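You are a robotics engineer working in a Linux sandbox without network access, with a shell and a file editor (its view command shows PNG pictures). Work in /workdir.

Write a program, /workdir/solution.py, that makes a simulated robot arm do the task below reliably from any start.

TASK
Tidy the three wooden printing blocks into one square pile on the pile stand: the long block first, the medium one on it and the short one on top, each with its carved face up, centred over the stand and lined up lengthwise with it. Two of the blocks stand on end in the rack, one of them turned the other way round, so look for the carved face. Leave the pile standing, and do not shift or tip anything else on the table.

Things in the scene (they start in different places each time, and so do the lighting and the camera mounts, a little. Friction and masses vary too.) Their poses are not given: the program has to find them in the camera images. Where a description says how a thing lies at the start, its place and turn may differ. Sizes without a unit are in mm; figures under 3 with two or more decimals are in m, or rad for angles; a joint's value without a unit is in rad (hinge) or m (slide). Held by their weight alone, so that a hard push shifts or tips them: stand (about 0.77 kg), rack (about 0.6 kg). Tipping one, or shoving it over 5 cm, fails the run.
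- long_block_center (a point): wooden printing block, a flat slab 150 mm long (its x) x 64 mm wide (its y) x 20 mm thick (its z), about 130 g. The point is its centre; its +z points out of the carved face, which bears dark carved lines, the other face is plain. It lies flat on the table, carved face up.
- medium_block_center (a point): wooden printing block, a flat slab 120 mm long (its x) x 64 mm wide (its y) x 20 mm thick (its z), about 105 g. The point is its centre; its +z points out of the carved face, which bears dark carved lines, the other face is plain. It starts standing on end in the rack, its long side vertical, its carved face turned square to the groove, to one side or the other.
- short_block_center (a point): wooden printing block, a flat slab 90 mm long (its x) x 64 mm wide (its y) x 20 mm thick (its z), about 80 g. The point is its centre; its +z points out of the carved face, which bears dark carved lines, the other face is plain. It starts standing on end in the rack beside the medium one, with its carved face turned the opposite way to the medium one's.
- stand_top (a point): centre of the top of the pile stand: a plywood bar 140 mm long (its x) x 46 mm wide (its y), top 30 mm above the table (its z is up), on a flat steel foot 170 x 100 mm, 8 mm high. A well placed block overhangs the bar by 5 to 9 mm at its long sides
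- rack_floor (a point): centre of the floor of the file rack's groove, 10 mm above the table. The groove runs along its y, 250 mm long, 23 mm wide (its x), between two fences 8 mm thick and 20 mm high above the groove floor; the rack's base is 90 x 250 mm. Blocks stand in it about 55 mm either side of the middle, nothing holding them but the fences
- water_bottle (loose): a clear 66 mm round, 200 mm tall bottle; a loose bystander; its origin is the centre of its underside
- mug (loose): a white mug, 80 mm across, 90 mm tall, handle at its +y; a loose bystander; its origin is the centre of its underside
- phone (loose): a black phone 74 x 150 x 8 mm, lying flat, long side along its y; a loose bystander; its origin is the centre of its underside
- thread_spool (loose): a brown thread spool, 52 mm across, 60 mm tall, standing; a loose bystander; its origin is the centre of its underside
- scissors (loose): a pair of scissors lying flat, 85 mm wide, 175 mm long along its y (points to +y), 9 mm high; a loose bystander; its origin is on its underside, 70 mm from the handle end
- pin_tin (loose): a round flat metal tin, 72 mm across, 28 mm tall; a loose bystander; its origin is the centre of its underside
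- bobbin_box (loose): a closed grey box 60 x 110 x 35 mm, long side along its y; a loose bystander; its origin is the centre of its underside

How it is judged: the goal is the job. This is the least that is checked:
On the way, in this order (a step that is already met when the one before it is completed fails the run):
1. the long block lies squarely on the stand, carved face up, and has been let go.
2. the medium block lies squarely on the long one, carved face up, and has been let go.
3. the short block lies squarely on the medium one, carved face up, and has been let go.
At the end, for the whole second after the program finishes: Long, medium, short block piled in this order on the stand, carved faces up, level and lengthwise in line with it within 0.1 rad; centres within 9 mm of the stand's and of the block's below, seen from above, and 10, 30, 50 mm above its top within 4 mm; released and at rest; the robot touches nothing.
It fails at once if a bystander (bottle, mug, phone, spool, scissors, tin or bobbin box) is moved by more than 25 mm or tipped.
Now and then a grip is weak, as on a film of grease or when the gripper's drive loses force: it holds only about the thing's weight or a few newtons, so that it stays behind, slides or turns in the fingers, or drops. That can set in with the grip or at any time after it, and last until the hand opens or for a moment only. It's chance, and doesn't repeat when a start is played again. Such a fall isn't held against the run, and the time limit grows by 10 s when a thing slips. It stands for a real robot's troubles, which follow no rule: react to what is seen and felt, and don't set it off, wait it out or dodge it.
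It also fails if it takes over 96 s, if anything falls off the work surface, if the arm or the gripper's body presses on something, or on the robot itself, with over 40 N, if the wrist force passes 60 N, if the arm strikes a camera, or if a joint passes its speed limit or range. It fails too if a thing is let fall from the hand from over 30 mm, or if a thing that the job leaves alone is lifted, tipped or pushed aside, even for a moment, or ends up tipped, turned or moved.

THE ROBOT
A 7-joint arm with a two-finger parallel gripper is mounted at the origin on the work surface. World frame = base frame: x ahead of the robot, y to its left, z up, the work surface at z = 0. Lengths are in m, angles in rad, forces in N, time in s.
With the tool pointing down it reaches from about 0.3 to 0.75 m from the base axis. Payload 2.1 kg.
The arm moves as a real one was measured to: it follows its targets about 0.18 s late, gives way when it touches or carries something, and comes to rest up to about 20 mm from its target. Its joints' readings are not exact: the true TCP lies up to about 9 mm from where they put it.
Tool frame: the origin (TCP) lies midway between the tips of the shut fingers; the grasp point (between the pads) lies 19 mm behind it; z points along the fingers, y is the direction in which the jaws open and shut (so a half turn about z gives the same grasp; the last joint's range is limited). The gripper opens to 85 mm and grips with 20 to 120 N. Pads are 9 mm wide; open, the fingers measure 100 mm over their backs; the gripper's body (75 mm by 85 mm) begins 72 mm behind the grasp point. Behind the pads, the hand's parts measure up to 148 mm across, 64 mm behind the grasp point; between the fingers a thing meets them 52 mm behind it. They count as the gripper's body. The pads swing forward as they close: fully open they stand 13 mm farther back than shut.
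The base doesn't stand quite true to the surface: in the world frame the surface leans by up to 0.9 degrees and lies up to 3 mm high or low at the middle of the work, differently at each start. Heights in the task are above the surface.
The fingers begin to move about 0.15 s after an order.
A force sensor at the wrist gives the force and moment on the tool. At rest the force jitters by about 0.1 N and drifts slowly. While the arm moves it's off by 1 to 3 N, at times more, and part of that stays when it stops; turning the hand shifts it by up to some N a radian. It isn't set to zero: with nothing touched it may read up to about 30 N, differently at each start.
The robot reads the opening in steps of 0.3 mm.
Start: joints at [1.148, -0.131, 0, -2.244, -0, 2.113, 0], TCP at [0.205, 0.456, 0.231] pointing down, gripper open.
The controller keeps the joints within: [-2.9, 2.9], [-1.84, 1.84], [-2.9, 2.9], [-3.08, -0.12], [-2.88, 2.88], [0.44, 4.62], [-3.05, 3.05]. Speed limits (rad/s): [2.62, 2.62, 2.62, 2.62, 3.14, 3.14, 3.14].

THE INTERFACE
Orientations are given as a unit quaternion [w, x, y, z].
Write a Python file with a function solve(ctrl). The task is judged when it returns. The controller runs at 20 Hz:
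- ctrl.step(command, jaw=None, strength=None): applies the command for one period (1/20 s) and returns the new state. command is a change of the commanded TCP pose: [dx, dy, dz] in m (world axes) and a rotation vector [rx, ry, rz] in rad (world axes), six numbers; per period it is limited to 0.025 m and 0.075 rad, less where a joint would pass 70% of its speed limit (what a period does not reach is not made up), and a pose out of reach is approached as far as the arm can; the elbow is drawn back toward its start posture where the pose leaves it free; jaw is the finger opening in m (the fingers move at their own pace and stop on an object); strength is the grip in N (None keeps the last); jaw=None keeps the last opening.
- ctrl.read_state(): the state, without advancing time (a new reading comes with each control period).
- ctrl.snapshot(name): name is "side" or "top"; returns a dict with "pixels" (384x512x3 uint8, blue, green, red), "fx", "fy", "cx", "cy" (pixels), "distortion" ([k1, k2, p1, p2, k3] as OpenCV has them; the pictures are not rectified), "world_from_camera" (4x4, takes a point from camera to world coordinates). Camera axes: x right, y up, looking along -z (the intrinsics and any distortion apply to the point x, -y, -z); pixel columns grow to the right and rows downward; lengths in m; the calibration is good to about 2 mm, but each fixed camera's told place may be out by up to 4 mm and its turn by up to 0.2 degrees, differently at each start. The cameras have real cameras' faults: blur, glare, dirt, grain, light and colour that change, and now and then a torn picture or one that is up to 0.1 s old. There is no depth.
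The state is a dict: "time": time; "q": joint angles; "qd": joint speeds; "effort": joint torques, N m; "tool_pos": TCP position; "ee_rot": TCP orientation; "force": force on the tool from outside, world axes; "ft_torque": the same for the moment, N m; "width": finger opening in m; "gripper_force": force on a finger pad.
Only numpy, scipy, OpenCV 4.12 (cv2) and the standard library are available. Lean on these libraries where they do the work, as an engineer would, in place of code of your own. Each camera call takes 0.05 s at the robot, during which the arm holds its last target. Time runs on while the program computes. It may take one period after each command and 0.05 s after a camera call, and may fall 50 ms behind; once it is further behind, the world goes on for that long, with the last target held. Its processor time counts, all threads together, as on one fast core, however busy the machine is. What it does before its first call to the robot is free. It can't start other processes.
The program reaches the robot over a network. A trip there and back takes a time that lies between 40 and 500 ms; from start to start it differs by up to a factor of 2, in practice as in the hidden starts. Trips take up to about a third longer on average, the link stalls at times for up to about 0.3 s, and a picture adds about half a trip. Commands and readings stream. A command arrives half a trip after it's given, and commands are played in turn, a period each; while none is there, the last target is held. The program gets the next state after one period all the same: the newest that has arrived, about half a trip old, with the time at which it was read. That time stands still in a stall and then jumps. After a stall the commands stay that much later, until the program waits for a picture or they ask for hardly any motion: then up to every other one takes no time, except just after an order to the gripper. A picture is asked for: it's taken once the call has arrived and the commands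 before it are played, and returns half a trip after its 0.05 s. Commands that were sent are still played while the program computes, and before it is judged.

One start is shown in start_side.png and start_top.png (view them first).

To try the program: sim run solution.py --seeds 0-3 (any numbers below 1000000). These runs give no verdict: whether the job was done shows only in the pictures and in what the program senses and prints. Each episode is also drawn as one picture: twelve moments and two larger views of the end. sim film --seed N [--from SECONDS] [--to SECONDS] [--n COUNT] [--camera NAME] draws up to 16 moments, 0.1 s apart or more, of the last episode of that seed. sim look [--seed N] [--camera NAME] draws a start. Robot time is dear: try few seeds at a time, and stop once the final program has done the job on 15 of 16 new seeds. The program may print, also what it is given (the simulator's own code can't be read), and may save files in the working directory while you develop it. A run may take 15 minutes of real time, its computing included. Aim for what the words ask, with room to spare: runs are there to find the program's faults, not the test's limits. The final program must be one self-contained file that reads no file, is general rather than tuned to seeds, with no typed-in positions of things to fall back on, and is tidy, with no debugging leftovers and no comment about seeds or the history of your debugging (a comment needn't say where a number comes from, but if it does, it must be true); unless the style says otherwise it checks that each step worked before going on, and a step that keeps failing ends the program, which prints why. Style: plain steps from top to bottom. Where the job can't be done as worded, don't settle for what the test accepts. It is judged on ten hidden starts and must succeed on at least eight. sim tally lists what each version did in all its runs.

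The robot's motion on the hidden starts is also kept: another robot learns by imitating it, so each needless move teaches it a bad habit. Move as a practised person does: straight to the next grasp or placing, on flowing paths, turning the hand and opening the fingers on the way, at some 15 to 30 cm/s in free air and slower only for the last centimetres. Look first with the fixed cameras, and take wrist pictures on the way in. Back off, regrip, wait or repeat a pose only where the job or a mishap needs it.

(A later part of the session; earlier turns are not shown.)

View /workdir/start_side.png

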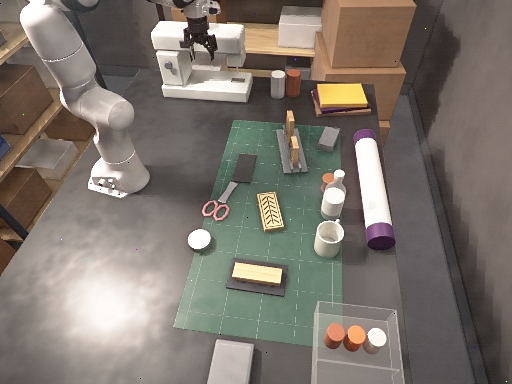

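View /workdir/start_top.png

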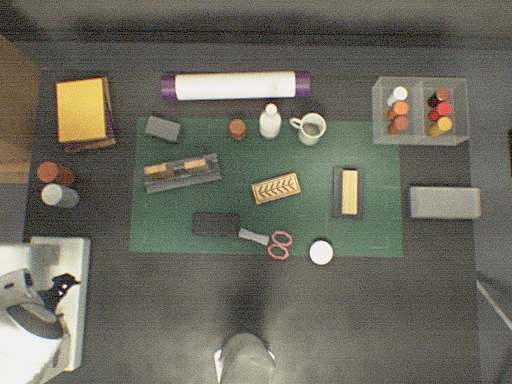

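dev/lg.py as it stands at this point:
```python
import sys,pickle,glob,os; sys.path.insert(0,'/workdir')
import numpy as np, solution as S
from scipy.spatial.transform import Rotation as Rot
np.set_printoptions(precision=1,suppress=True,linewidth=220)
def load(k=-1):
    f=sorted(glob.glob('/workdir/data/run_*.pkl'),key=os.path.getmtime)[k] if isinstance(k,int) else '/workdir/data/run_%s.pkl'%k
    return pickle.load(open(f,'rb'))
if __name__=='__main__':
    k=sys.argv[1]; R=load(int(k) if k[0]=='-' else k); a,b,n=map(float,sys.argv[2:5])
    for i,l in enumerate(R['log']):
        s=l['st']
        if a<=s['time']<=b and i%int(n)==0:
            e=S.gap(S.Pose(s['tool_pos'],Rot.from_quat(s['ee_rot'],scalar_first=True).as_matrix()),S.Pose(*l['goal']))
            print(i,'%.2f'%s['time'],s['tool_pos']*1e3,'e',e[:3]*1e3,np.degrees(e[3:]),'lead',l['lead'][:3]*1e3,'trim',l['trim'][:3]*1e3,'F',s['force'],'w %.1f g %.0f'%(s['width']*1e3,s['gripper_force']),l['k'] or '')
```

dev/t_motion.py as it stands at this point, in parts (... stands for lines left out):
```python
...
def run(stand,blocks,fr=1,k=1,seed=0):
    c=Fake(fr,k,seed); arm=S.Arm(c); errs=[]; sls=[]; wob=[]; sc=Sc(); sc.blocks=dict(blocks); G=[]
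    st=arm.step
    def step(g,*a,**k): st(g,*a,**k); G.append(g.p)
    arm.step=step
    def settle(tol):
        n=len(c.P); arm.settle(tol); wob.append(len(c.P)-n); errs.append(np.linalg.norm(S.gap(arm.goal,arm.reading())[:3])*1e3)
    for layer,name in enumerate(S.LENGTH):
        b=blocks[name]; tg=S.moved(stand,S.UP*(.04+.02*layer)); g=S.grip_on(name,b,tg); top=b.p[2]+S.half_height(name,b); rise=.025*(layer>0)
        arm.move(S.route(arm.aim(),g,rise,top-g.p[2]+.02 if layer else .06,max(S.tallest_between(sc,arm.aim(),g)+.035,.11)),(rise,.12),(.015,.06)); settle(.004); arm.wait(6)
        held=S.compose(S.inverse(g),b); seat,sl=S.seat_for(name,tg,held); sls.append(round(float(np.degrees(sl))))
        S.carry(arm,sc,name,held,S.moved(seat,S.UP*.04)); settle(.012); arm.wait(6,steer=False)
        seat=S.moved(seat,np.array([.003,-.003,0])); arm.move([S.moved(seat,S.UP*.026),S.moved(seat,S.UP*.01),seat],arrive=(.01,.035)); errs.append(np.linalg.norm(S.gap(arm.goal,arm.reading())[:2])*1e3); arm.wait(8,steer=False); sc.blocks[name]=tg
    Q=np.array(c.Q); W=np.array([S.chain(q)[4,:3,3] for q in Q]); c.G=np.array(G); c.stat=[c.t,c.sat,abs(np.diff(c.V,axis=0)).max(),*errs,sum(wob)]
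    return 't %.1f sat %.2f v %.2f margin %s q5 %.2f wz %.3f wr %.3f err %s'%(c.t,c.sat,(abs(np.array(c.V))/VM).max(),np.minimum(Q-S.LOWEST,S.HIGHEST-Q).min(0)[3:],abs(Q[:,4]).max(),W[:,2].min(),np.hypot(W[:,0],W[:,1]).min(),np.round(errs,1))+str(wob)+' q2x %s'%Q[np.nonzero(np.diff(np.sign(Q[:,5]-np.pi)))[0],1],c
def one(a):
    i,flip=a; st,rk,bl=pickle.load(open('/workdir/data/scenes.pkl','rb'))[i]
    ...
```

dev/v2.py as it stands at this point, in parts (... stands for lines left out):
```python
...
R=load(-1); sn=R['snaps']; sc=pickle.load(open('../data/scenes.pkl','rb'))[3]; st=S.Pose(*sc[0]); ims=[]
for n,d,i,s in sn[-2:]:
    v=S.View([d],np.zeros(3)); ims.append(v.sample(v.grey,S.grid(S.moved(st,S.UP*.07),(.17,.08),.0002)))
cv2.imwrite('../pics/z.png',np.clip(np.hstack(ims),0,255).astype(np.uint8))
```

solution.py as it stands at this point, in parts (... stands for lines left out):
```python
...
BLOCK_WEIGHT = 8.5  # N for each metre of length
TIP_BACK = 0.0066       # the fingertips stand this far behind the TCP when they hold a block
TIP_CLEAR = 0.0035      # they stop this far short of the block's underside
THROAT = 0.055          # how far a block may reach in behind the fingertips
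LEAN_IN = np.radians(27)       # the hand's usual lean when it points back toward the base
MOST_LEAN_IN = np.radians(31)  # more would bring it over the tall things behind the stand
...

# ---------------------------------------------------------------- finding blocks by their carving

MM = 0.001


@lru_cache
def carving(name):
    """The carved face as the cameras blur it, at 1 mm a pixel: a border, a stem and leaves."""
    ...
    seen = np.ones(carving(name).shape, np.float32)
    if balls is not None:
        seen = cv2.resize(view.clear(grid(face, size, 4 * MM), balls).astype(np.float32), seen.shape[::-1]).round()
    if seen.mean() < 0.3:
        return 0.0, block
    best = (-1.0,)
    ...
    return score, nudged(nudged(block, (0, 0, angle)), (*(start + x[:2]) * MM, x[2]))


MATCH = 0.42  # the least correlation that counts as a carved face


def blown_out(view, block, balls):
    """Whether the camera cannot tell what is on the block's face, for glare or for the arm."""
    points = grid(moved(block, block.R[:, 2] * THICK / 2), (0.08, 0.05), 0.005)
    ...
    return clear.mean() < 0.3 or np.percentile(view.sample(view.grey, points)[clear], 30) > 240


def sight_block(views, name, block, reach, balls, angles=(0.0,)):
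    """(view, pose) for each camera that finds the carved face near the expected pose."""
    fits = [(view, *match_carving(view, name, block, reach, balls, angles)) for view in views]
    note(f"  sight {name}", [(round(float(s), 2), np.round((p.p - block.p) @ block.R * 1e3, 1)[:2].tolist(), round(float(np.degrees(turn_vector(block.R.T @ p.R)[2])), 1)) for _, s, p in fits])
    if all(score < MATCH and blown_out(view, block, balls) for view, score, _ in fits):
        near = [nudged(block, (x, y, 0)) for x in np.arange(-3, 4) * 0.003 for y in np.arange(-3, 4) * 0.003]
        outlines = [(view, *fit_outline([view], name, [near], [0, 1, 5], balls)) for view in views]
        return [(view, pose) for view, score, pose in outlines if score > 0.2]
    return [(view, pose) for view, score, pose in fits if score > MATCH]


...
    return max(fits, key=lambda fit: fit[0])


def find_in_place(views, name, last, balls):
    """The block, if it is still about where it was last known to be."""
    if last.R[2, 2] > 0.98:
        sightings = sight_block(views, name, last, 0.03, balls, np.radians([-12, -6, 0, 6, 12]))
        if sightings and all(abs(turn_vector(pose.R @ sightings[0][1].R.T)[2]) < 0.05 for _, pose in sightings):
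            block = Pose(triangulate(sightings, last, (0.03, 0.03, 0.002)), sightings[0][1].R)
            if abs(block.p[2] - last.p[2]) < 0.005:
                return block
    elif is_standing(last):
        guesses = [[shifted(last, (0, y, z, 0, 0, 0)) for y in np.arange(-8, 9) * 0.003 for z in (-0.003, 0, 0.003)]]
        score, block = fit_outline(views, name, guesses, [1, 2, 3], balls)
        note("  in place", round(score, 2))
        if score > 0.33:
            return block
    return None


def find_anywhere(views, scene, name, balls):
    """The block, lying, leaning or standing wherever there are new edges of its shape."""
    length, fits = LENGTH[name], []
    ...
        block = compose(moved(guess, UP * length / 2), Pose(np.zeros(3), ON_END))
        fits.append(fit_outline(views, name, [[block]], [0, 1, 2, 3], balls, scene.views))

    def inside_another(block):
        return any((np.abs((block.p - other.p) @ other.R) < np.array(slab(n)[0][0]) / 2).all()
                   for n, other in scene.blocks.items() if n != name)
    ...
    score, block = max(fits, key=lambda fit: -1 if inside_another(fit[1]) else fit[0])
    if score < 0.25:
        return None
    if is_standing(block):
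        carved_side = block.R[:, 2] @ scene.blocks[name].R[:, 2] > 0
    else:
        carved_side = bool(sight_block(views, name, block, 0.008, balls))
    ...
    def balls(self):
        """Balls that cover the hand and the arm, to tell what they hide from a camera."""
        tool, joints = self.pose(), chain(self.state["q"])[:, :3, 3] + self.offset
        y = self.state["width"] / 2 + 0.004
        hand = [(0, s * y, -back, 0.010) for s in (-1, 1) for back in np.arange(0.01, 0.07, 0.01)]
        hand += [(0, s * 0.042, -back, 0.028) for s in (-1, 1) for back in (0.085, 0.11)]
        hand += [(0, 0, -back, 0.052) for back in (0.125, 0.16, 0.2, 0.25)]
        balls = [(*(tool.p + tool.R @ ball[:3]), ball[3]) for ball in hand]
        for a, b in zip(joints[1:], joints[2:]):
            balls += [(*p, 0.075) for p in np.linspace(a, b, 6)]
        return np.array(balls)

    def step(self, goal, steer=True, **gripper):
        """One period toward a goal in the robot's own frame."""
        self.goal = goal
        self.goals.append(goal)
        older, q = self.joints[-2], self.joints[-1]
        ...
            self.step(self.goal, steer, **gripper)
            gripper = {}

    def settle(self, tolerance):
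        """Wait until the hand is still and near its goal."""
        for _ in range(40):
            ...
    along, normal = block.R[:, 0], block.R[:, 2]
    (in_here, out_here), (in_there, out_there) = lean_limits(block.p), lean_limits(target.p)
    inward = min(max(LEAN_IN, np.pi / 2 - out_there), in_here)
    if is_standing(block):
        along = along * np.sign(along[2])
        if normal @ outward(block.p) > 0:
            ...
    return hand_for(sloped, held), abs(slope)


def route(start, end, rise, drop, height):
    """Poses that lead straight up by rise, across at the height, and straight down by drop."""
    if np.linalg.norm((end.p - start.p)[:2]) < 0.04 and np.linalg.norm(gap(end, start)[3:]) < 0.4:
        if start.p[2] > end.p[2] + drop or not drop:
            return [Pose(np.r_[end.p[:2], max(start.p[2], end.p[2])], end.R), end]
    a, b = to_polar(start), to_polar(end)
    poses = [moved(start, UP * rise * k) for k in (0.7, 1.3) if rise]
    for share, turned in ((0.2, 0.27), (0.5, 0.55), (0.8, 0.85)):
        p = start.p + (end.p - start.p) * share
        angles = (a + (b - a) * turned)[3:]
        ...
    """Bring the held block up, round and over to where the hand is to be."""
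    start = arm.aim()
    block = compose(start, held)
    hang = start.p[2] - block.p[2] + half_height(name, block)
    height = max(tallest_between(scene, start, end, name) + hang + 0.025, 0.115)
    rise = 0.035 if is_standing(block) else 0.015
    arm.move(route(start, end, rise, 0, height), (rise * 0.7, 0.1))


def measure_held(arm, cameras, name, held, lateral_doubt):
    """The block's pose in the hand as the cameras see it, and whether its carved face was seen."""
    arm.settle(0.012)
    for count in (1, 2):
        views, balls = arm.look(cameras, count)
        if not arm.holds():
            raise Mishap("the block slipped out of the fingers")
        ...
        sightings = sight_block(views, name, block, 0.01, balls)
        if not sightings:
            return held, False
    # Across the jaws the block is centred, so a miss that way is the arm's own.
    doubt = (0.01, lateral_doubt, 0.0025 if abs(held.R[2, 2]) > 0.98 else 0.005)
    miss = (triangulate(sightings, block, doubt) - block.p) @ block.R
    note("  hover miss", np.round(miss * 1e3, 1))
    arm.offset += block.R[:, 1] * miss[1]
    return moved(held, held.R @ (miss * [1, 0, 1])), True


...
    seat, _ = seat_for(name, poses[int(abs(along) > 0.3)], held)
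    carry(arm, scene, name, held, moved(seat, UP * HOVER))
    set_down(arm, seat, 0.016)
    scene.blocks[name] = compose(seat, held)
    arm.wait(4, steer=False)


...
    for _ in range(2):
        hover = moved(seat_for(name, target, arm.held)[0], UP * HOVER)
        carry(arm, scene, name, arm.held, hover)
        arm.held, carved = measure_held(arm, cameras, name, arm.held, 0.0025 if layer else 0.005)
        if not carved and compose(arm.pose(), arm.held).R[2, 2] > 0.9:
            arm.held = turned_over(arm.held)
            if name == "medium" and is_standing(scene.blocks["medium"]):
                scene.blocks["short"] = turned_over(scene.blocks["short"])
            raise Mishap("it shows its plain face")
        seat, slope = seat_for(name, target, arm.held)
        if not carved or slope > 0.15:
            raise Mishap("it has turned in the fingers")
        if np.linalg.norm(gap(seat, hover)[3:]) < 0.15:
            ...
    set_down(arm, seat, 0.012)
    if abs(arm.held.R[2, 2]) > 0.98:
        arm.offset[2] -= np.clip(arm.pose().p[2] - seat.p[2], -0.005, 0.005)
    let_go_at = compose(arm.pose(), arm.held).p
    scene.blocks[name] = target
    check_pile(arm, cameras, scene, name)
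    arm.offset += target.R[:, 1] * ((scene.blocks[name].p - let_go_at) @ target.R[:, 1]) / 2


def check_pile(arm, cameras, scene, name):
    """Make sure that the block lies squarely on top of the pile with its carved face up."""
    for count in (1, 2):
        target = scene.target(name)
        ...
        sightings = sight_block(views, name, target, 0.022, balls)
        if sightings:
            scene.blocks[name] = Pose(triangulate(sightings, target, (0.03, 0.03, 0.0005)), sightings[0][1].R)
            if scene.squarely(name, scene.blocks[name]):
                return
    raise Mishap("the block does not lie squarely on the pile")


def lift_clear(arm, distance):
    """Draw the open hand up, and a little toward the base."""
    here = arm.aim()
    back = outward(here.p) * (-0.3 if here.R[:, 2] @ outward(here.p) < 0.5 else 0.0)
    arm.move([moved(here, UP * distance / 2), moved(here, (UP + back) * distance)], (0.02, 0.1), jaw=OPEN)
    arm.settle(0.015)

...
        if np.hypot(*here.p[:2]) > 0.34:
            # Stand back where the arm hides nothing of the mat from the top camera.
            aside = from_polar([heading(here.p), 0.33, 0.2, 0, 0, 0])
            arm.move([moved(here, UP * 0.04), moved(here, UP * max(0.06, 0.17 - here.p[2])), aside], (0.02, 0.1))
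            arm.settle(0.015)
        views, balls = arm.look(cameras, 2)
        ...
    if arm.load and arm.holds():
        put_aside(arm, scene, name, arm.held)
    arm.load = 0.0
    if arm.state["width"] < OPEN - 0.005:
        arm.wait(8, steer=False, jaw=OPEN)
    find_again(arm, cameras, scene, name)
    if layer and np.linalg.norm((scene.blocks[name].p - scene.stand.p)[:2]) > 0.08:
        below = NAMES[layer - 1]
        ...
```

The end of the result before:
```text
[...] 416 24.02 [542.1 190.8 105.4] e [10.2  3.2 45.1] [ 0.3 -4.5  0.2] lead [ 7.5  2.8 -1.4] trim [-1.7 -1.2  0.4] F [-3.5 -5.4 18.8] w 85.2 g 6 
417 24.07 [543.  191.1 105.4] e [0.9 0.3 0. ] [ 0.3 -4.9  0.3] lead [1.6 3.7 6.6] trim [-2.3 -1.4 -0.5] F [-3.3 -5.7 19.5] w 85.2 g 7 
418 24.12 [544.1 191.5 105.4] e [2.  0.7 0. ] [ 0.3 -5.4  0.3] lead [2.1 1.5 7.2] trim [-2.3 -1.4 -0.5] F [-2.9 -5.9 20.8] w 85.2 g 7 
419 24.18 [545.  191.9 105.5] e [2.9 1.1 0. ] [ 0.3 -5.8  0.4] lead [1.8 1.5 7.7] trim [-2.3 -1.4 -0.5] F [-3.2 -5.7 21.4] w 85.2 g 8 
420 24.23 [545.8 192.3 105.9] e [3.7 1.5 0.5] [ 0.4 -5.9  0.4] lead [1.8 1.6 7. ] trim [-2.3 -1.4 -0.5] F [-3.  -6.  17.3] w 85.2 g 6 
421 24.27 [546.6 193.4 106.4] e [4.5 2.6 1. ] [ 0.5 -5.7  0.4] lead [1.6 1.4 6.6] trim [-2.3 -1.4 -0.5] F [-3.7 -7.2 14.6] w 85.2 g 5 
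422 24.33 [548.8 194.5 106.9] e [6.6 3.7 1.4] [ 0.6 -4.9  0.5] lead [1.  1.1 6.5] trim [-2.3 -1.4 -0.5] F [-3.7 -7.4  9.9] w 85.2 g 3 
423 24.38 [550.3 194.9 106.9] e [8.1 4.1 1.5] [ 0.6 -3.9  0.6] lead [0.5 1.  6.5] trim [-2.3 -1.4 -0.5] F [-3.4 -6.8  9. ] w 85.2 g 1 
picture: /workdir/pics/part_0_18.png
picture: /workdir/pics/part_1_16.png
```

View /workdir/pics/part_0_18.png

View /workdir/pics/part_1_16.png

View /workdir/pics/z2199196.png

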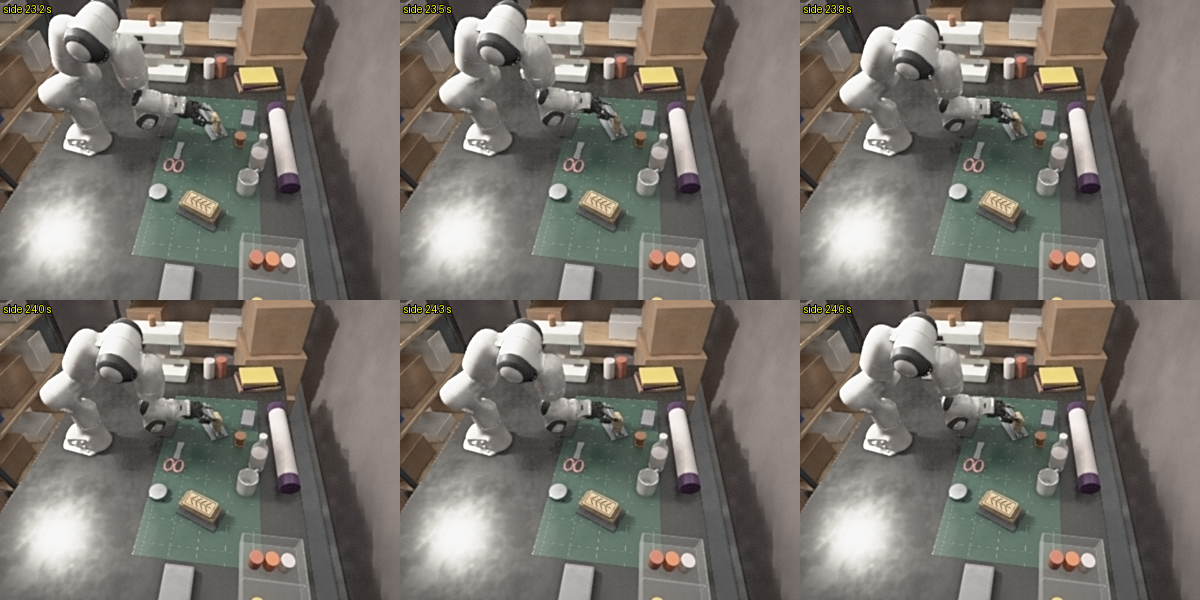

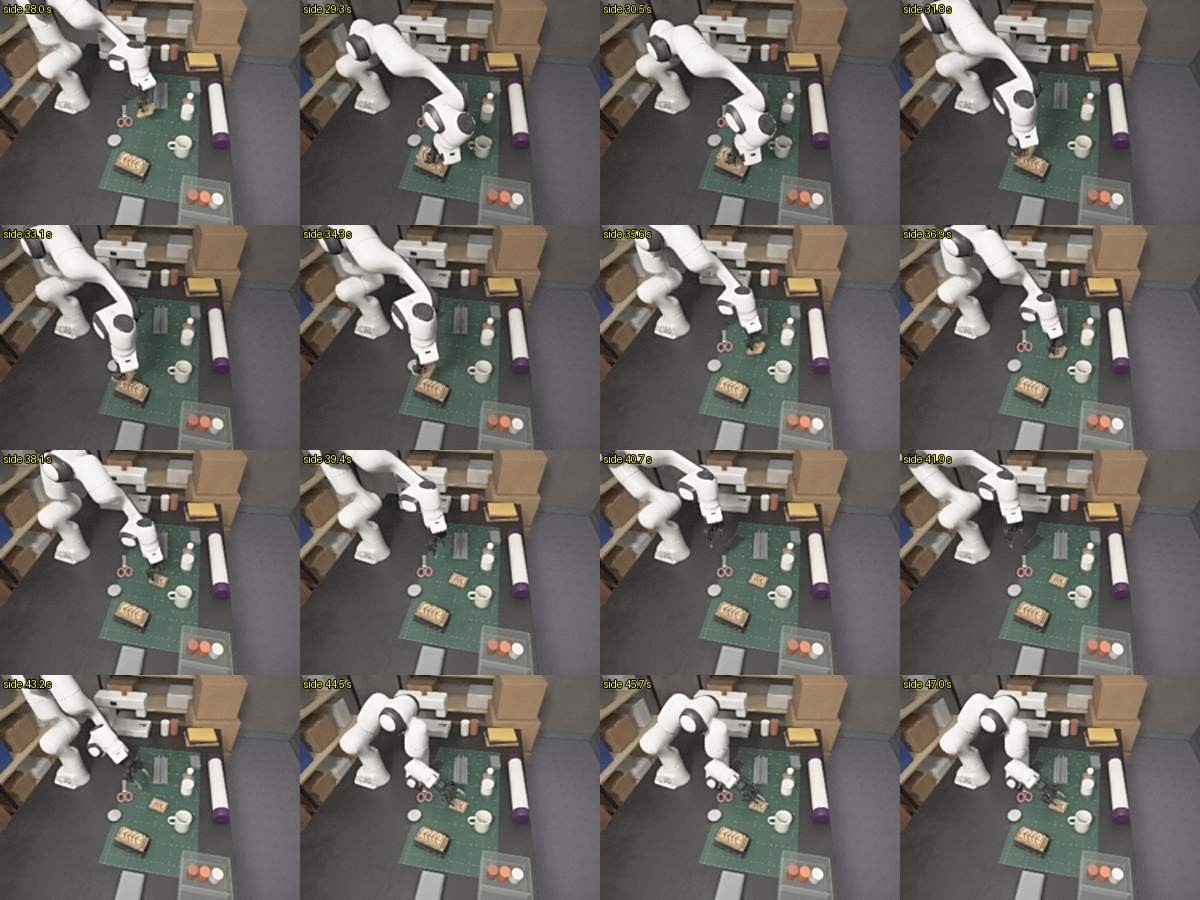

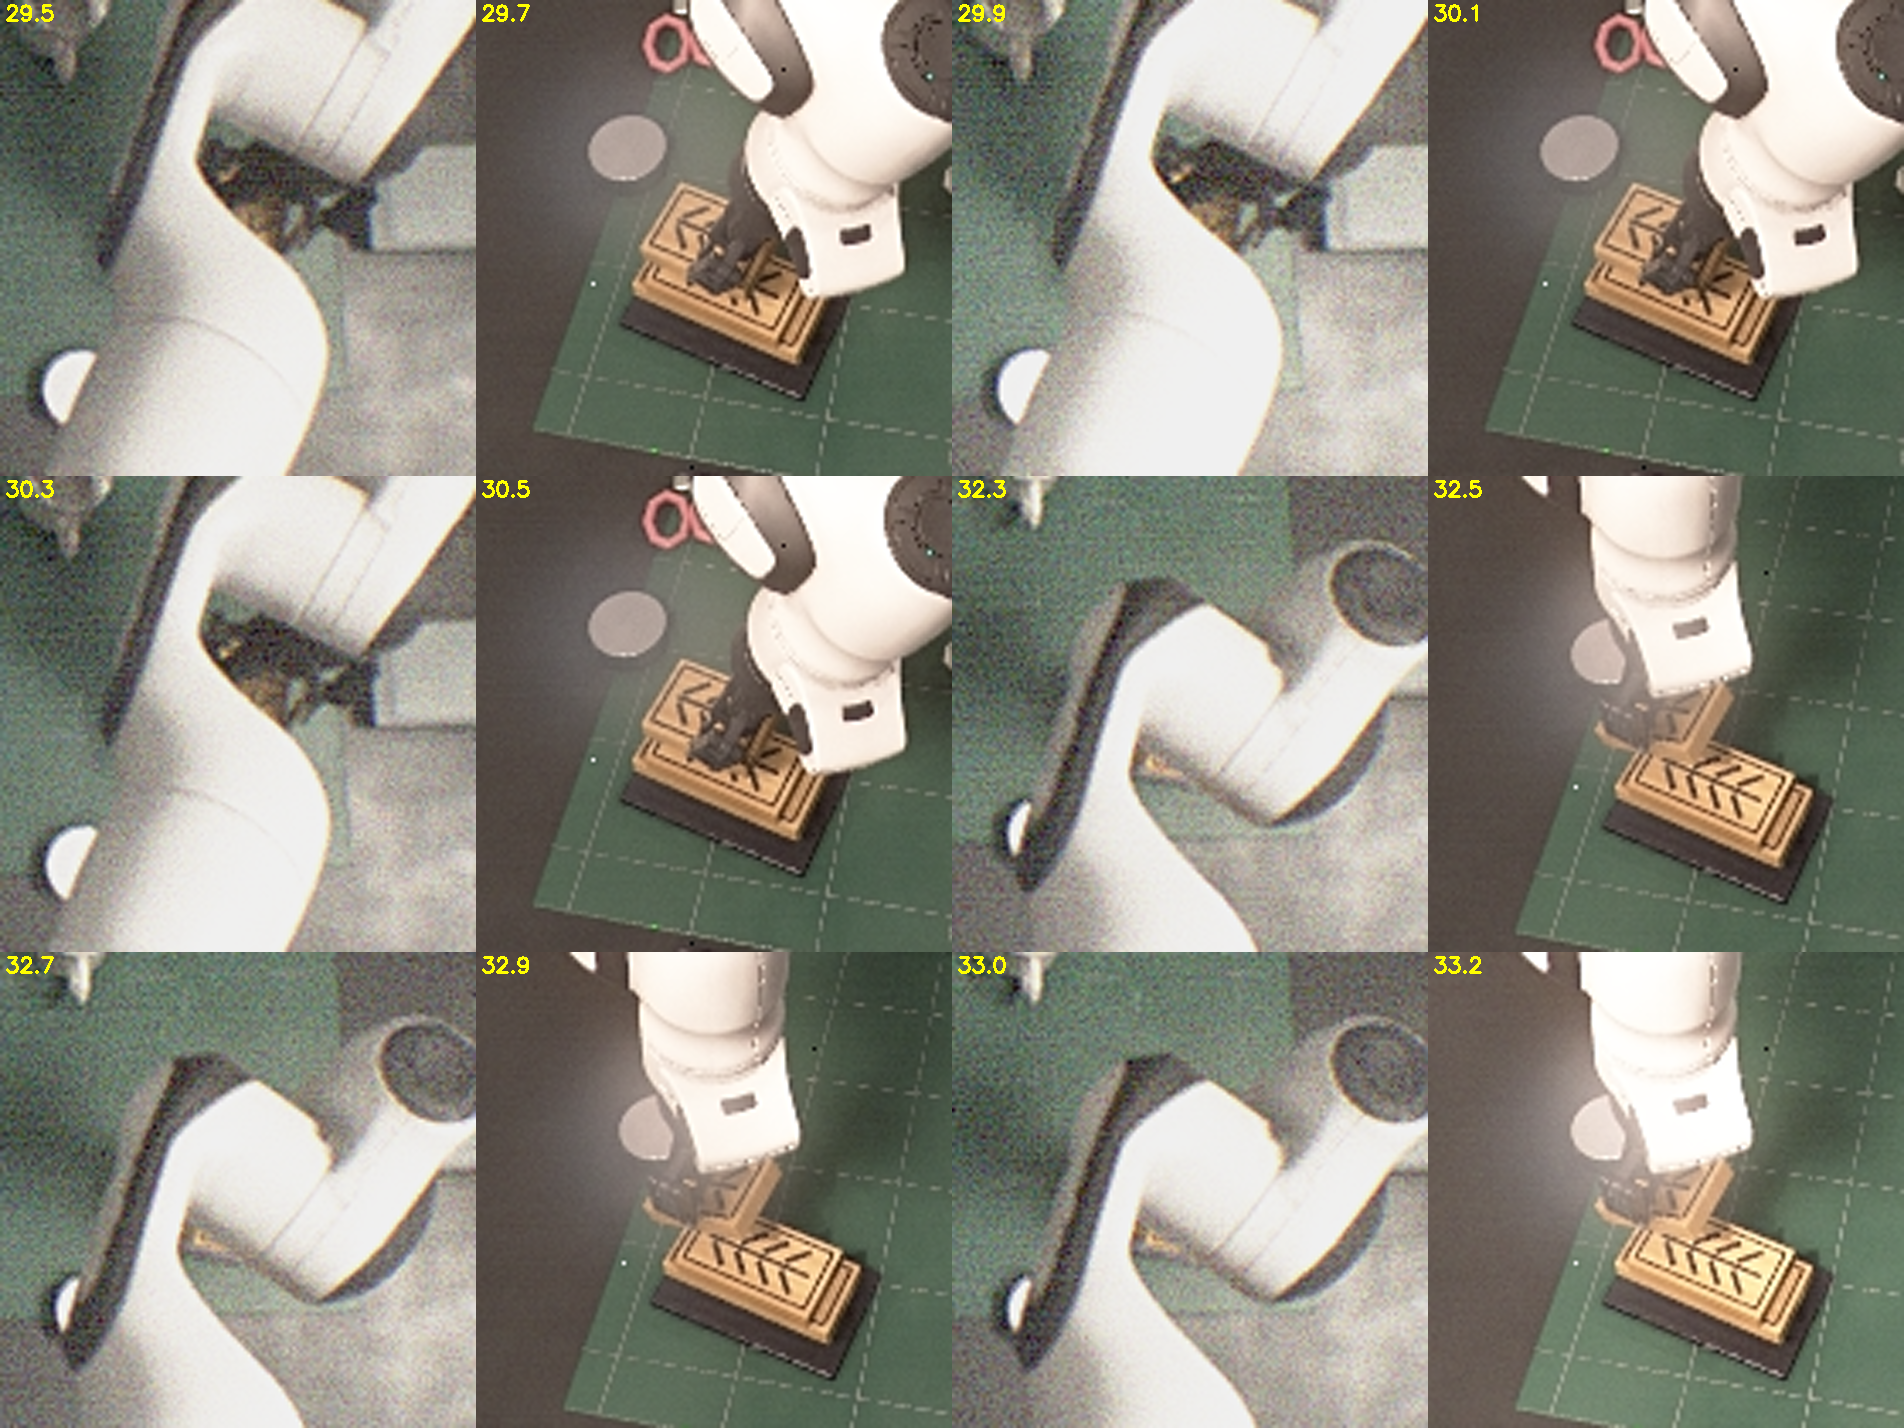

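```bash
cd /workdir; python3 - <<'E'
s=open('solution.py').read()
def rep(a,b):
    global s
    assert a in s,a
    s=s.replace(a,b)
def cut(a,b,new):
    global s
    i=s.index(a); j=s.index(b,i) if b else len(s); s=s[:i]+new+s[j:]
cut("        y = self.state[\"width\"] / 2 + 0.004","    def step(self",'''        y = self.state["width"] / 2 + 0.004
        hand = [(0, s * y, -back, 0.007) for s in (-1, 1) for back in np.arange(0.012, 0.07, 0.007)]
        for side, back in ((y + 0.008, 0.078), (y + 0.008, 0.097), (0.04, 0.12), (0.02, 0.105)):
            hand += [(0, s * side, -back, 0.019) for s in (-1, 1)]
        hand += [(0, 0, -back, 0.043) for back in (0.135, 0.16, 0.185, 0.215, 0.25)]
        hand += [(0.045, 0.045, -0.22, 0.035), (0, 0, -TOOL, 0.055)]
        balls = [(*(tool.p + tool.R @ ball[:3]), ball[3]) for ball in hand]
        for a, b in zip(joints[1:5], joints[2:5]):
            balls += [(*p, 0.075) for p in np.linspace(a, b, 7)]
        return np.array(balls)

''')
rep("    if seen.mean() < 0.3:","    if seen.mean() < LEAST_SEEN:")
rep("MM = 0.001\n","MM = 0.001\nMATCH = 0.45       # the least correlation that counts as a carved face\nLEAST_SEEN = 0.25  # the least share of a face that is worth matching\n")
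cut("MATCH = 0.42","def blown_out","")
cut("def blown_out","def sight_block",'''def readable(view, name, block, balls):
    """Whether the camera can tell what is on the block's face, despite the arm and any glare."""
    points = grid(moved(block, block.R[:, 2] * THICK / 2), (LENGTH[name] - 0.01, WIDTH - 0.01), 0.004)
    clear = view.clear(points, balls)
    return clear.mean() > 0.45 and np.percentile(view.sample(view.grey, points)[clear], 30) < 240


''')
cut("    if all(score < MATCH and blown_out","    return [(view, pose) for view, score, pose in fits if","")
cut("def find_in_place","def find_anywhere",'''def find_in_place(views, name, last, balls):
    """The block, if it still lies face up about where it was last known to be."""
    if last.R[2, 2] > 0.98:
        sightings = sight_block(views, name, last, 0.025, balls, np.radians([-12, -6, 0, 6, 12]), 0.6)
        if sightings:
            block = Pose(triangulate(sightings, last, (0.03, 0.03, 0.002)), mean_turn([s[1] for s in sightings]))
            if abs(block.p[2] - last.p[2]) < 0.005:
                return block
    return None


''')
rep("def sight_block(views, name, block, reach, balls, angles=(0.0,)):","def sight_block(views, name, block, reach, balls, angles=(0.0,), least=MATCH):")
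rep("in fits if score > MATCH]","in fits if score > least]")
cut("    def inside_another","    if is_standing(block):\n        carved_side",'''    last = scene.blocks[name]
    found = [block for score, block in fits if score > 0.2]
    if is_standing(last):
        near = [shifted(last, (0, y, z, 0, 0, 0)) for y in np.arange(-12, 13) * 0.003 for z in (-0.003, 0, 0.003)]
        found.append(fit_outline(views, name, [near], [1, 2, 3], balls)[1])

    def inside_another(block):
        return any((np.abs((block.p - other.p) @ other.R) < np.array(slab(n)[0][0]) / 2).all()
                   for n, other in scene.blocks.items() if n != name)

    fits = [(outline_scorer(views, name, block, balls)(block), block) for block in found if not inside_another(block)]
    note("  anywhere", [(round(float(s), 2), np.round(b.p, 3).tolist(), np.round(b.R[2], 2).tolist()) for s, b in fits])
    score, block = max(fits, key=lambda fit: fit[0], default=(0, None))
    if score < 0.3:
        return None
''')
rep("block.R[:, 2] @ scene.blocks[name].R[:, 2] > 0","block.R[:, 2] @ last.R[:, 2] > 0")
rep("THROAT = 0.055 ","THROAT = 0.052 ")
# route with a way out
rep('''def route(start, end, rise, drop, height):
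    """Poses that lead straight up by rise, across at the height, and straight down by drop."""''','''def route(start, end, rise, drop, height, step_out=False):
    """Poses that lead straight up by rise, across at the height, and straight down by drop.

    With step_out the hand gains that height, drawing toward the base, before it goes sideways."""''')
rep('''    for share, turned in ((0.2, 0.27)''','''    if step_out:
        back = np.cross(start.R[:, 1], UP) * np.clip(a[1] - 0.5, 0, 0.05)
        out = to_polar(Pose(np.r_[(start.p + back)[:2], height], start.R))
        poses.append(from_polar(np.r_[out[:3], out[3:] + (b - a)[3:] * 0.12]))
    for share, turned in ((0.2, 0.27)''')
cut("    hang = start.p[2]","def measure_held",'''    hang = start.p[2] - block.p[2] + half_height(name, block)
    height = max(tallest_between(scene, start, end, name) + hang + 0.025, 0.115)
    rise = 0.035 if is_standing(block) else 0.015
    way = (end.p - start.p)[:2] / (np.linalg.norm((end.p - start.p)[:2]) + 1e-6)
    hemmed_in = any(other.p[2] > block.p[2] - half_height(name, block) + 0.01
                    and np.linalg.norm((other.p - block.p)[:2] - 0.09 * way) < 0.09
                    for n, other in scene.blocks.items() if n != name)
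    arm.move(route(start, end, rise, 0, height, hemmed_in), (rise * 0.7, 0.1))


''')
cut("def measure_held","    # Across the jaws",'''def fit_in_hand(views, name, block, tool, balls):
    """The pose of a block that may have slid or turned between the pads, by its outline."""
    pads = tool.p - tool.R[:, 2] * (TIP_BACK + 0.008)
    guesses = []
    for angle in np.radians(np.arange(-90, 91, 5)):
        R = turn(tool.R[:, 1] * angle)
        swung = Pose(pads + R @ (block.p - pads), R @ block.R)
        guesses.append([shifted(swung, (x, 0, z, 0, 0, 0))
                        for x in np.arange(-9, 10) * 0.004 for z in (-0.008, -0.004, 0, 0.004)])
    score, swung = fit_outline(views, name, guesses, [0, 2, 4], balls)
    unmoved_score, unmoved = fit_outline(views, name, [guesses[len(guesses) // 2]], [0, 2], balls)
    note("  in hand", round(score, 2), gap(swung, block).round(3), round(unmoved_score, 2), gap(unmoved, block).round(3))
    if score > max(unmoved_score + 0.04, 0.28):
        return swung
    return unmoved if unmoved_score > 0.28 else block


def measure_held(arm, cameras, name, lateral_doubt):
    """Correct arm.held by what the cameras see. Returns False if they see a face with no carving."""
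    arm.settle(0.012)
    for count in (1, 2):
        views, balls = arm.look(cameras, count)
        if not arm.holds():
            raise Mishap("it slipped out of the fingers")
        tool = arm.pose()
        block = compose(tool, arm.held)
        sightings = sight_block(views, name, block, 0.022, balls)
        if sightings and all(abs(turn_vector(block.R.T @ pose.R)[2]) < 0.07 for _, pose in sightings):
            break
    else:
        block = fit_in_hand(views, name, block, tool, balls)
        arm.held = compose(inverse(tool), block)
        sightings = sight_block(views, name, block, 0.01, balls)
        if not sightings:
            return block.R[2, 2] < 0.95 or not any(readable(view, name, block, balls) for view in views)
    held = arm.held
''')
rep("    return moved(held, held.R @ (miss * [1, 0, 1])), True","    arm.held = moved(held, held.R @ (miss * [1, 0, 1]))\n    return True")
rep('''        arm.held, carved = measure_held(arm, cameras, name, arm.held, 0.0025 if layer else 0.005)
        if not carved and compose(arm.pose(), arm.held).R[2, 2] > 0.9:
''','''        if not measure_held(arm, cameras, name, 0.0025 if layer else 0.005):
''')
rep("        if not carved or slope > 0.15:","        if slope > 0.15:")
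cut("    let_go_at =","def check_pile",'''    let_go_at = compose(arm.pose(), arm.held).p
    scene.blocks[name] = Pose(np.r_[let_go_at[:2], target.p[2]], target.R)
    if name != NAMES[-1]:
        check_pile(arm, cameras, scene, name)
        arm.offset += target.R[:, 1] * ((scene.blocks[name].p - let_go_at) @ target.R[:, 1]) / 2


''')
rep('''            if scene.squarely(name, scene.blocks[name]):
                return
    raise''','''            if scene.squarely(name, scene.blocks[name]):
                return
        elif count == 2 and not any(readable(view, name, target, balls) for view in views):
            # In glare, go by the outline.
            score, scene.blocks[name] = fit_outline(views, name, [[scene.blocks[name]]], [0, 1, 5], balls)
            if score > 0.2 and scene.squarely(name, scene.blocks[name]):
                return
    raise''')
rep('''    here = arm.aim()
    back = outward(here.p) * (-0.3''','''    arm.open()
    here = arm.aim()
    back = outward(here.p) * (-0.3''')
rep("(0.02, 0.1), jaw=OPEN)","(0.02, 0.1))")
rep('''    def settle(self''','''    def open(self):
        """Open the fingers, and wait until they are clear of a block."""
        for _ in range(30):
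            if self.state["width"] > WIDTH + 0.004:
                return
            self.wait(1, steer=False, jaw=OPEN)
        raise GiveUp("the fingers do not open")

    def settle(self''')
rep('''    if arm.state["width"] < OPEN - 0.005:
        arm.wait(8, steer=False, jaw=OPEN)
''','''    arm.open()
''')
rep("    scene.blocks[name] = compose(seat, held)\n    arm.wait(4, steer=False)\n","    scene.blocks[name] = compose(seat, held)\n")
open('solution.py','w').write(s)

s=open('dev/t_motion.py').read()
s=s.replace("def step(g,*a,**k): st(g,*a,**k); G.append(g.p)","""clr={}; cur=[None,None]
    def step(g,*a,**k):
        st(g,*a,**k); G.append(g.p); tool=arm.pose(); name,held=cur
        w=.085 if held is None else .064; arm.state['width']=w; B=arm.balls(); arm.state['width']=.064; B=B[:-21]
        if held is not None:
            b=S.compose(tool,held); gr=np.stack(np.meshgrid(*[np.linspace(-.5,.5,n) for n in(7,4,2)]),-1).reshape(-1,3)*S.slab(name)[0][0]; B=np.vstack([B,np.c_[gr@b.R.T+b.p,np.zeros(len(gr))]])
        for n,o in sc.blocks.items():
            if n!=name and (S.is_standing(o)):
                d=np.linalg.norm(np.maximum(abs((B[:,:3]-o.p)@o.R)-np.array(S.slab(n)[0][0])/2,0),axis=1)-B[:,3]; key=name[0]+('c' if held is not None else 'g'); clr[key]=min(clr.get(key,1),d.min())""")
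s=s.replace("        b=blocks[name];","        cur[:]=name,None; b=blocks[name];").replace("        S.carry(","        cur[1]=held; S.carry(").replace("+str(wob)+' q2x %s'%Q[np.nonzero(np.diff(np.sign(Q[:,5]-np.pi)))[0],1]","+' q4max %.2f '%Q[:,3].max()+str({k:round(float(v)*1e3) for k,v in clr.items()})").replace("err %s'%","%s'%").replace("np.round(errs,1))","'')")
open('dev/t_motion.py','w').write(s)
E
cd dev; OMP_NUM_THREADS=1 python3 t_motion.py 2 pass | cut -c1-150; cat > v6.py <<'E'
from lg import *; import cv2
ims=[]
for run,ts in(('2199196',(9,19,29.7,32.5)),('2198900',(11.5,20.5,31,33))):
  R=load(run)
  for t in ts:
    n,d,i,s=min([x for x in R['snaps'] if x[0]=='side'],key=lambda x:abs(x[3]['time']-t))
    a=S.Arm.__new__(S.Arm); a.state=s; a.offset=R['log'][i-1]['off']; B=a.balls(); v=S.View([d],np.zeros(3)); c=v.project(s['tool_pos']).astype(int)-[0,20]
    im=cv2.resize(np.pad(d['pixels'],((70,70),(70,70),(0,0)))[c[1]:c[1]+140,c[0]:c[0]+140],None,fx=3.4,fy=3.4,interpolation=cv2.INTER_CUBIC); m=np.zeros(im.shape[:2],np.uint8)
    for b in B: p=(v.project(b[:3])-c+70.5)*3.4; cv2.circle(m,(int(p[0]),int(p[1])),int(b[3]/np.linalg.norm(b[:3]-v.eye)*345*3.4),1,-1)
    cv2.drawContours(im,cv2.findContours(m,cv2.RETR_LIST,1)[0],-1,(255,0,0),1); ims.append(im)
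    if t==29.7: print(S.match_carving(v,'short',S.Pose(np.array([.456,-.389,.12]),S.turn(S.UP*-.35)),.022,B,np.radians([-8,-4,0,4,8])))
cv2.imwrite('../pics/z.png',np.vstack([np.hstack(ims[:4]),np.hstack(ims[4:])]))
E
python3 v6.py
```

View /workdir/pics/z.png

```text
 0 t 24.7 sat 0.68 v 0.45 margin [0.13 2.57 0.11 2.21] q5 0.31 wz 0.115 wr 0.203  q4max -1.41 {'lg': 101, 'lc': 134, 'mg': 28, 'mc': 39}
 1 t 25.5 sat 0.97 v 0.46 margin [0.21 2.64 0.14 2.55] q5 0.24 wz 0.111 wr 0.244  q4max -1.47 {'lg': 160, 'lc': 199, 'mg': 23, 'mc': 34}
 2 t 26.1 sat 0.90 v 0.45 margin [0.18 2.59 0.12 2.76] q5 0.29 wz 0.120 wr 0.238  q4max -1.55 {'lg': 124, 'lc': 104, 'mg': 18, 'mc': 26}
 3 t 25.6 sat 0.78 v 0.45 margin [0.29 2.31 0.21 2.75] q5 0.57 wz 0.107 wr 0.260  q4max -1.31 {'lg': 181, 'lc': 152, 'mg': 29, 'mc': 41}
 4 t 26.7 sat 0.91 v 0.47 margin [0.25 2.16 0.28 2.21] q5 0.72 wz 0.111 wr 0.248  q4max -1.10 {'lg': 90, 'lc': 119, 'mg': 19, 'mc': 31}
 5 t 27.1 sat 0.81 v 0.45 margin [0.29 2.49 0.3  2.63] q5 0.39 wz 0.109 wr 0.290  q4max -1.02 {'lg': 217, 'lc': 187, 'mg': 23, 'mc': 34}
 6 t 26.1 sat 0.74 v 0.48 margin [0.16 2.59 0.12 2.76] q5 0.29 wz 0.106 wr 0.212  q4max -1.22 {'lg': 181, 'lc': 174, 'mg': 30, 'mc': 42}
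 7 t 27.1 sat 0.70 v 0.45 margin [0.12 1.41 0.11 2.27] q5 1.47 wz 0.111 wr 0.204  q4max -1.60 {'lg': 48, 'lc': 112, 'mg': 20, 'mc': 27}
 8 t 24.4 sat 0.74 v 0.46 margin [0.12 2.48 0.11 2.8 ] q5 0.40 wz 0.133 wr 0.210  q4max -1.65 {'lg': 72, 'lc': 106, 'mg': 28, 'mc': 38}
 9 t 26.0 sat 0.97 v 0.48 margin [0.29 2.41 0.28 2.75] q5 0.47 wz 0.108 wr 0.259  q4max -1.18 {'lg': 89, 'lc': 100, 'mg': 25, 'mc': 38}
10 t 28.4 sat 0.84 v 0.56 margin [0.22 1.25 0.09 2.19] q5 1.63 wz 0.115 wr 0.246  q4max -1.22 {'lg': 99, 'lc': 138, 'mg': 23, 'mc': 28}
11 t 25.4 sat 0.89 v 0.46 margin [0.12 2.59 0.11 2.91] q5 0.29 wz 0.109 wr 0.190  q4max -1.42 {'lg': 145, 'lc': 210, 'mg': 30, 'mc': 40}
12 t 25.0 sat 0.79 v 0.47 margin [0.22 2.34 0.2  2.5 ] q5 0.54 wz 0.108 wr 0.260  q4max -1.28 {'lg': 190, 'lc': 141, 'mg': 28, 'mc': 38}
13 t 27.4 sat 0.92 v 0.53 margin [0.27 1.51 0.28 2.32] q5 1.37 wz 0.107 wr 0.260  q4max -1.05 {'lg': 129, 'lc': 159, 'mg': 29, 'mc': 39}
14 t 27.7 sat 0.90 v 0.47 margin [0.2  1.38 0.1  2.24] q5 1.50 wz 0.102 wr 0.249  q4max -1.54 {'lg': 76, 'lc': 218, 'mg': 24, 'mc': 38}
15 t 25.1 sat 0.81 v 0.45 margin [0.21 2.26 0.22 2.72] q5 0.62 wz 0.105 wr 0.255  q4max -1.22 {'lg': 198, 'lc': 149, 'mg': 27, 'mc': 37}
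 0 t 24.9 sat 0.97 v 0.46 margin [0.15 2.36 0.17 2.21] q5 0.52 wz 0.132 wr 0.237  q4max -1.52 {'lg': 101, 'lc': 134, 'mg': 28, 'mc': 40}
 1 t 25.5 sat 1.01 v 0.52 margin [0.21 2.37 0.18 2.55] q5 0.51 wz 0.124 wr 0.258  q4max -1.59 {'lg': 160, 'lc': 199, 'mg': 24, 'mc': 33}
 2 t 26.2 sat 0.86 v 0.46 margin [0.18 2.26 0.14 2.77] q5 0.62 wz 0.121 wr 0.249  q4max -1.64 {'lg': 124, 'lc': 104, 'mg': 17, 'mc': 29}
 3 t 25.7 sat 0.88 v 0.46 margin [0.26 2.29 0.25 2.75] q5 0.59 wz 0.120 wr 0.283  q4max -1.34 {'lg': 181, 'lc': 152, 'mg': 32, 'mc': 40}
 4 t 26.6 sat 0.91 v 0.47 margin [0.27 2.13 0.31 2.21] q5 0.75 wz 0.126 wr 0.286  q4max -1.09 {'lg': 90, 'lc': 119, 'mg': 19, 'mc': 31}
 5 t 27.8 sat 1.00 v 0.47 margin [0.28 2.5  0.37 2.63] q5 0.38 wz 0.123 wr 0.291  q4max -1.02 {'lg': 217, 'lc': 187, 'mg': 22, 'mc': 35}
 6 t 25.4 sat 0.91 v 0.47 margin [0.16 2.59 0.14 2.76] q5 0.29 wz 0.122 wr 0.221  q4max -1.31 {'lg': 181, 'lc': 174, 'mg': 31, 'mc': 40}
 7 t 26.9 sat 0.80 v 0.48 margin [0.13 1.46 0.25 2.27] q5 1.42 wz 0.131 wr 0.240  q4max -1.63 {'lg': 48, 'lc': 112, 'mg': 21, 'mc': 25}
 8 t 24.6 sat 0.68 v 0.46 margin [0.11 2.59 0.11 2.8 ] q5 0.29 wz 0.145 wr 0.202  q4max -1.68 {'lg': 72, 'lc': 106, 'mg': 26, 'mc': 37}
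 9 t 25.8 sat 0.83 v 0.46 margin [0.26 2.42 0.28 2.75] q5 0.46 wz 0.124 wr 0.283  q4max -1.12 {'lg': 89, 'lc': 100, 'mg': 25, 'mc': 39}
10 t 28.3 sat 0.95 v 0.65 margin [0.16 1.27 0.18 2.19] q5 1.61 wz 0.120 wr 0.248  q4max -1.24 {'lg': 99, 'lc': 138, 'mg': 23, 'mc': 32}
11 t 25.2 sat 0.69 v 0.45 margin [0.12 2.65 0.14 2.91] q5 0.23 wz 0.124 wr 0.197  q4max -1.46 {'lg': 145, 'lc': 210, 'mg': 30, 'mc': 40}
12 t 25.3 sat 0.95 v 0.47 margin [0.24 2.36 0.24 2.5 ] q5 0.52 wz 0.123 wr 0.273  q4max -1.27 {'lg': 190, 'lc': 141, 'mg': 28, 'mc': 39}
13 t 27.4 sat 0.92 v 0.50 margin [0.26 1.55 0.35 2.32] q5 1.33 wz 0.120 wr 0.282  q4max -1.12 {'lg': 129, 'lc': 159, 'mg': 27, 'mc': 38}
14 t 27.4 sat 0.83 v 0.47 margin [0.2  1.43 0.16 2.24] q5 1.45 wz 0.118 wr 0.258  q4max -1.56 {'lg': 76, 'lc': 218, 'mg': 26, 'mc': 37}
15 t 25.2 sat 0.95 v 0.49 margin [0.26 2.28 0.28 2.72] q5 0.60 wz 0.120 wr 0.268  q4max -1.33 {'lg': 198, 'lc': 149, 'mg': 28, 'mc': 38}
pass 
 [26.12  0.86  0.51  1.38  2.06  0.8   2.    3.23  1.46  1.94  3.09  1.87 19.59] 
 [28.35  1.01  0.75  3.09  3.47  1.58  3.88  7.42  3.82  3.93  7.06  6.34 37.  ]
(np.float64(0.9112098980731682), Pose(p=array([ 0.4, -0.4,  0.1]), R=array([[ 1. ,  0.2,  0. ],
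       [-0.2,  1. ,  0. ],
       [ 0. ,  0. ,  1. ]])))
```

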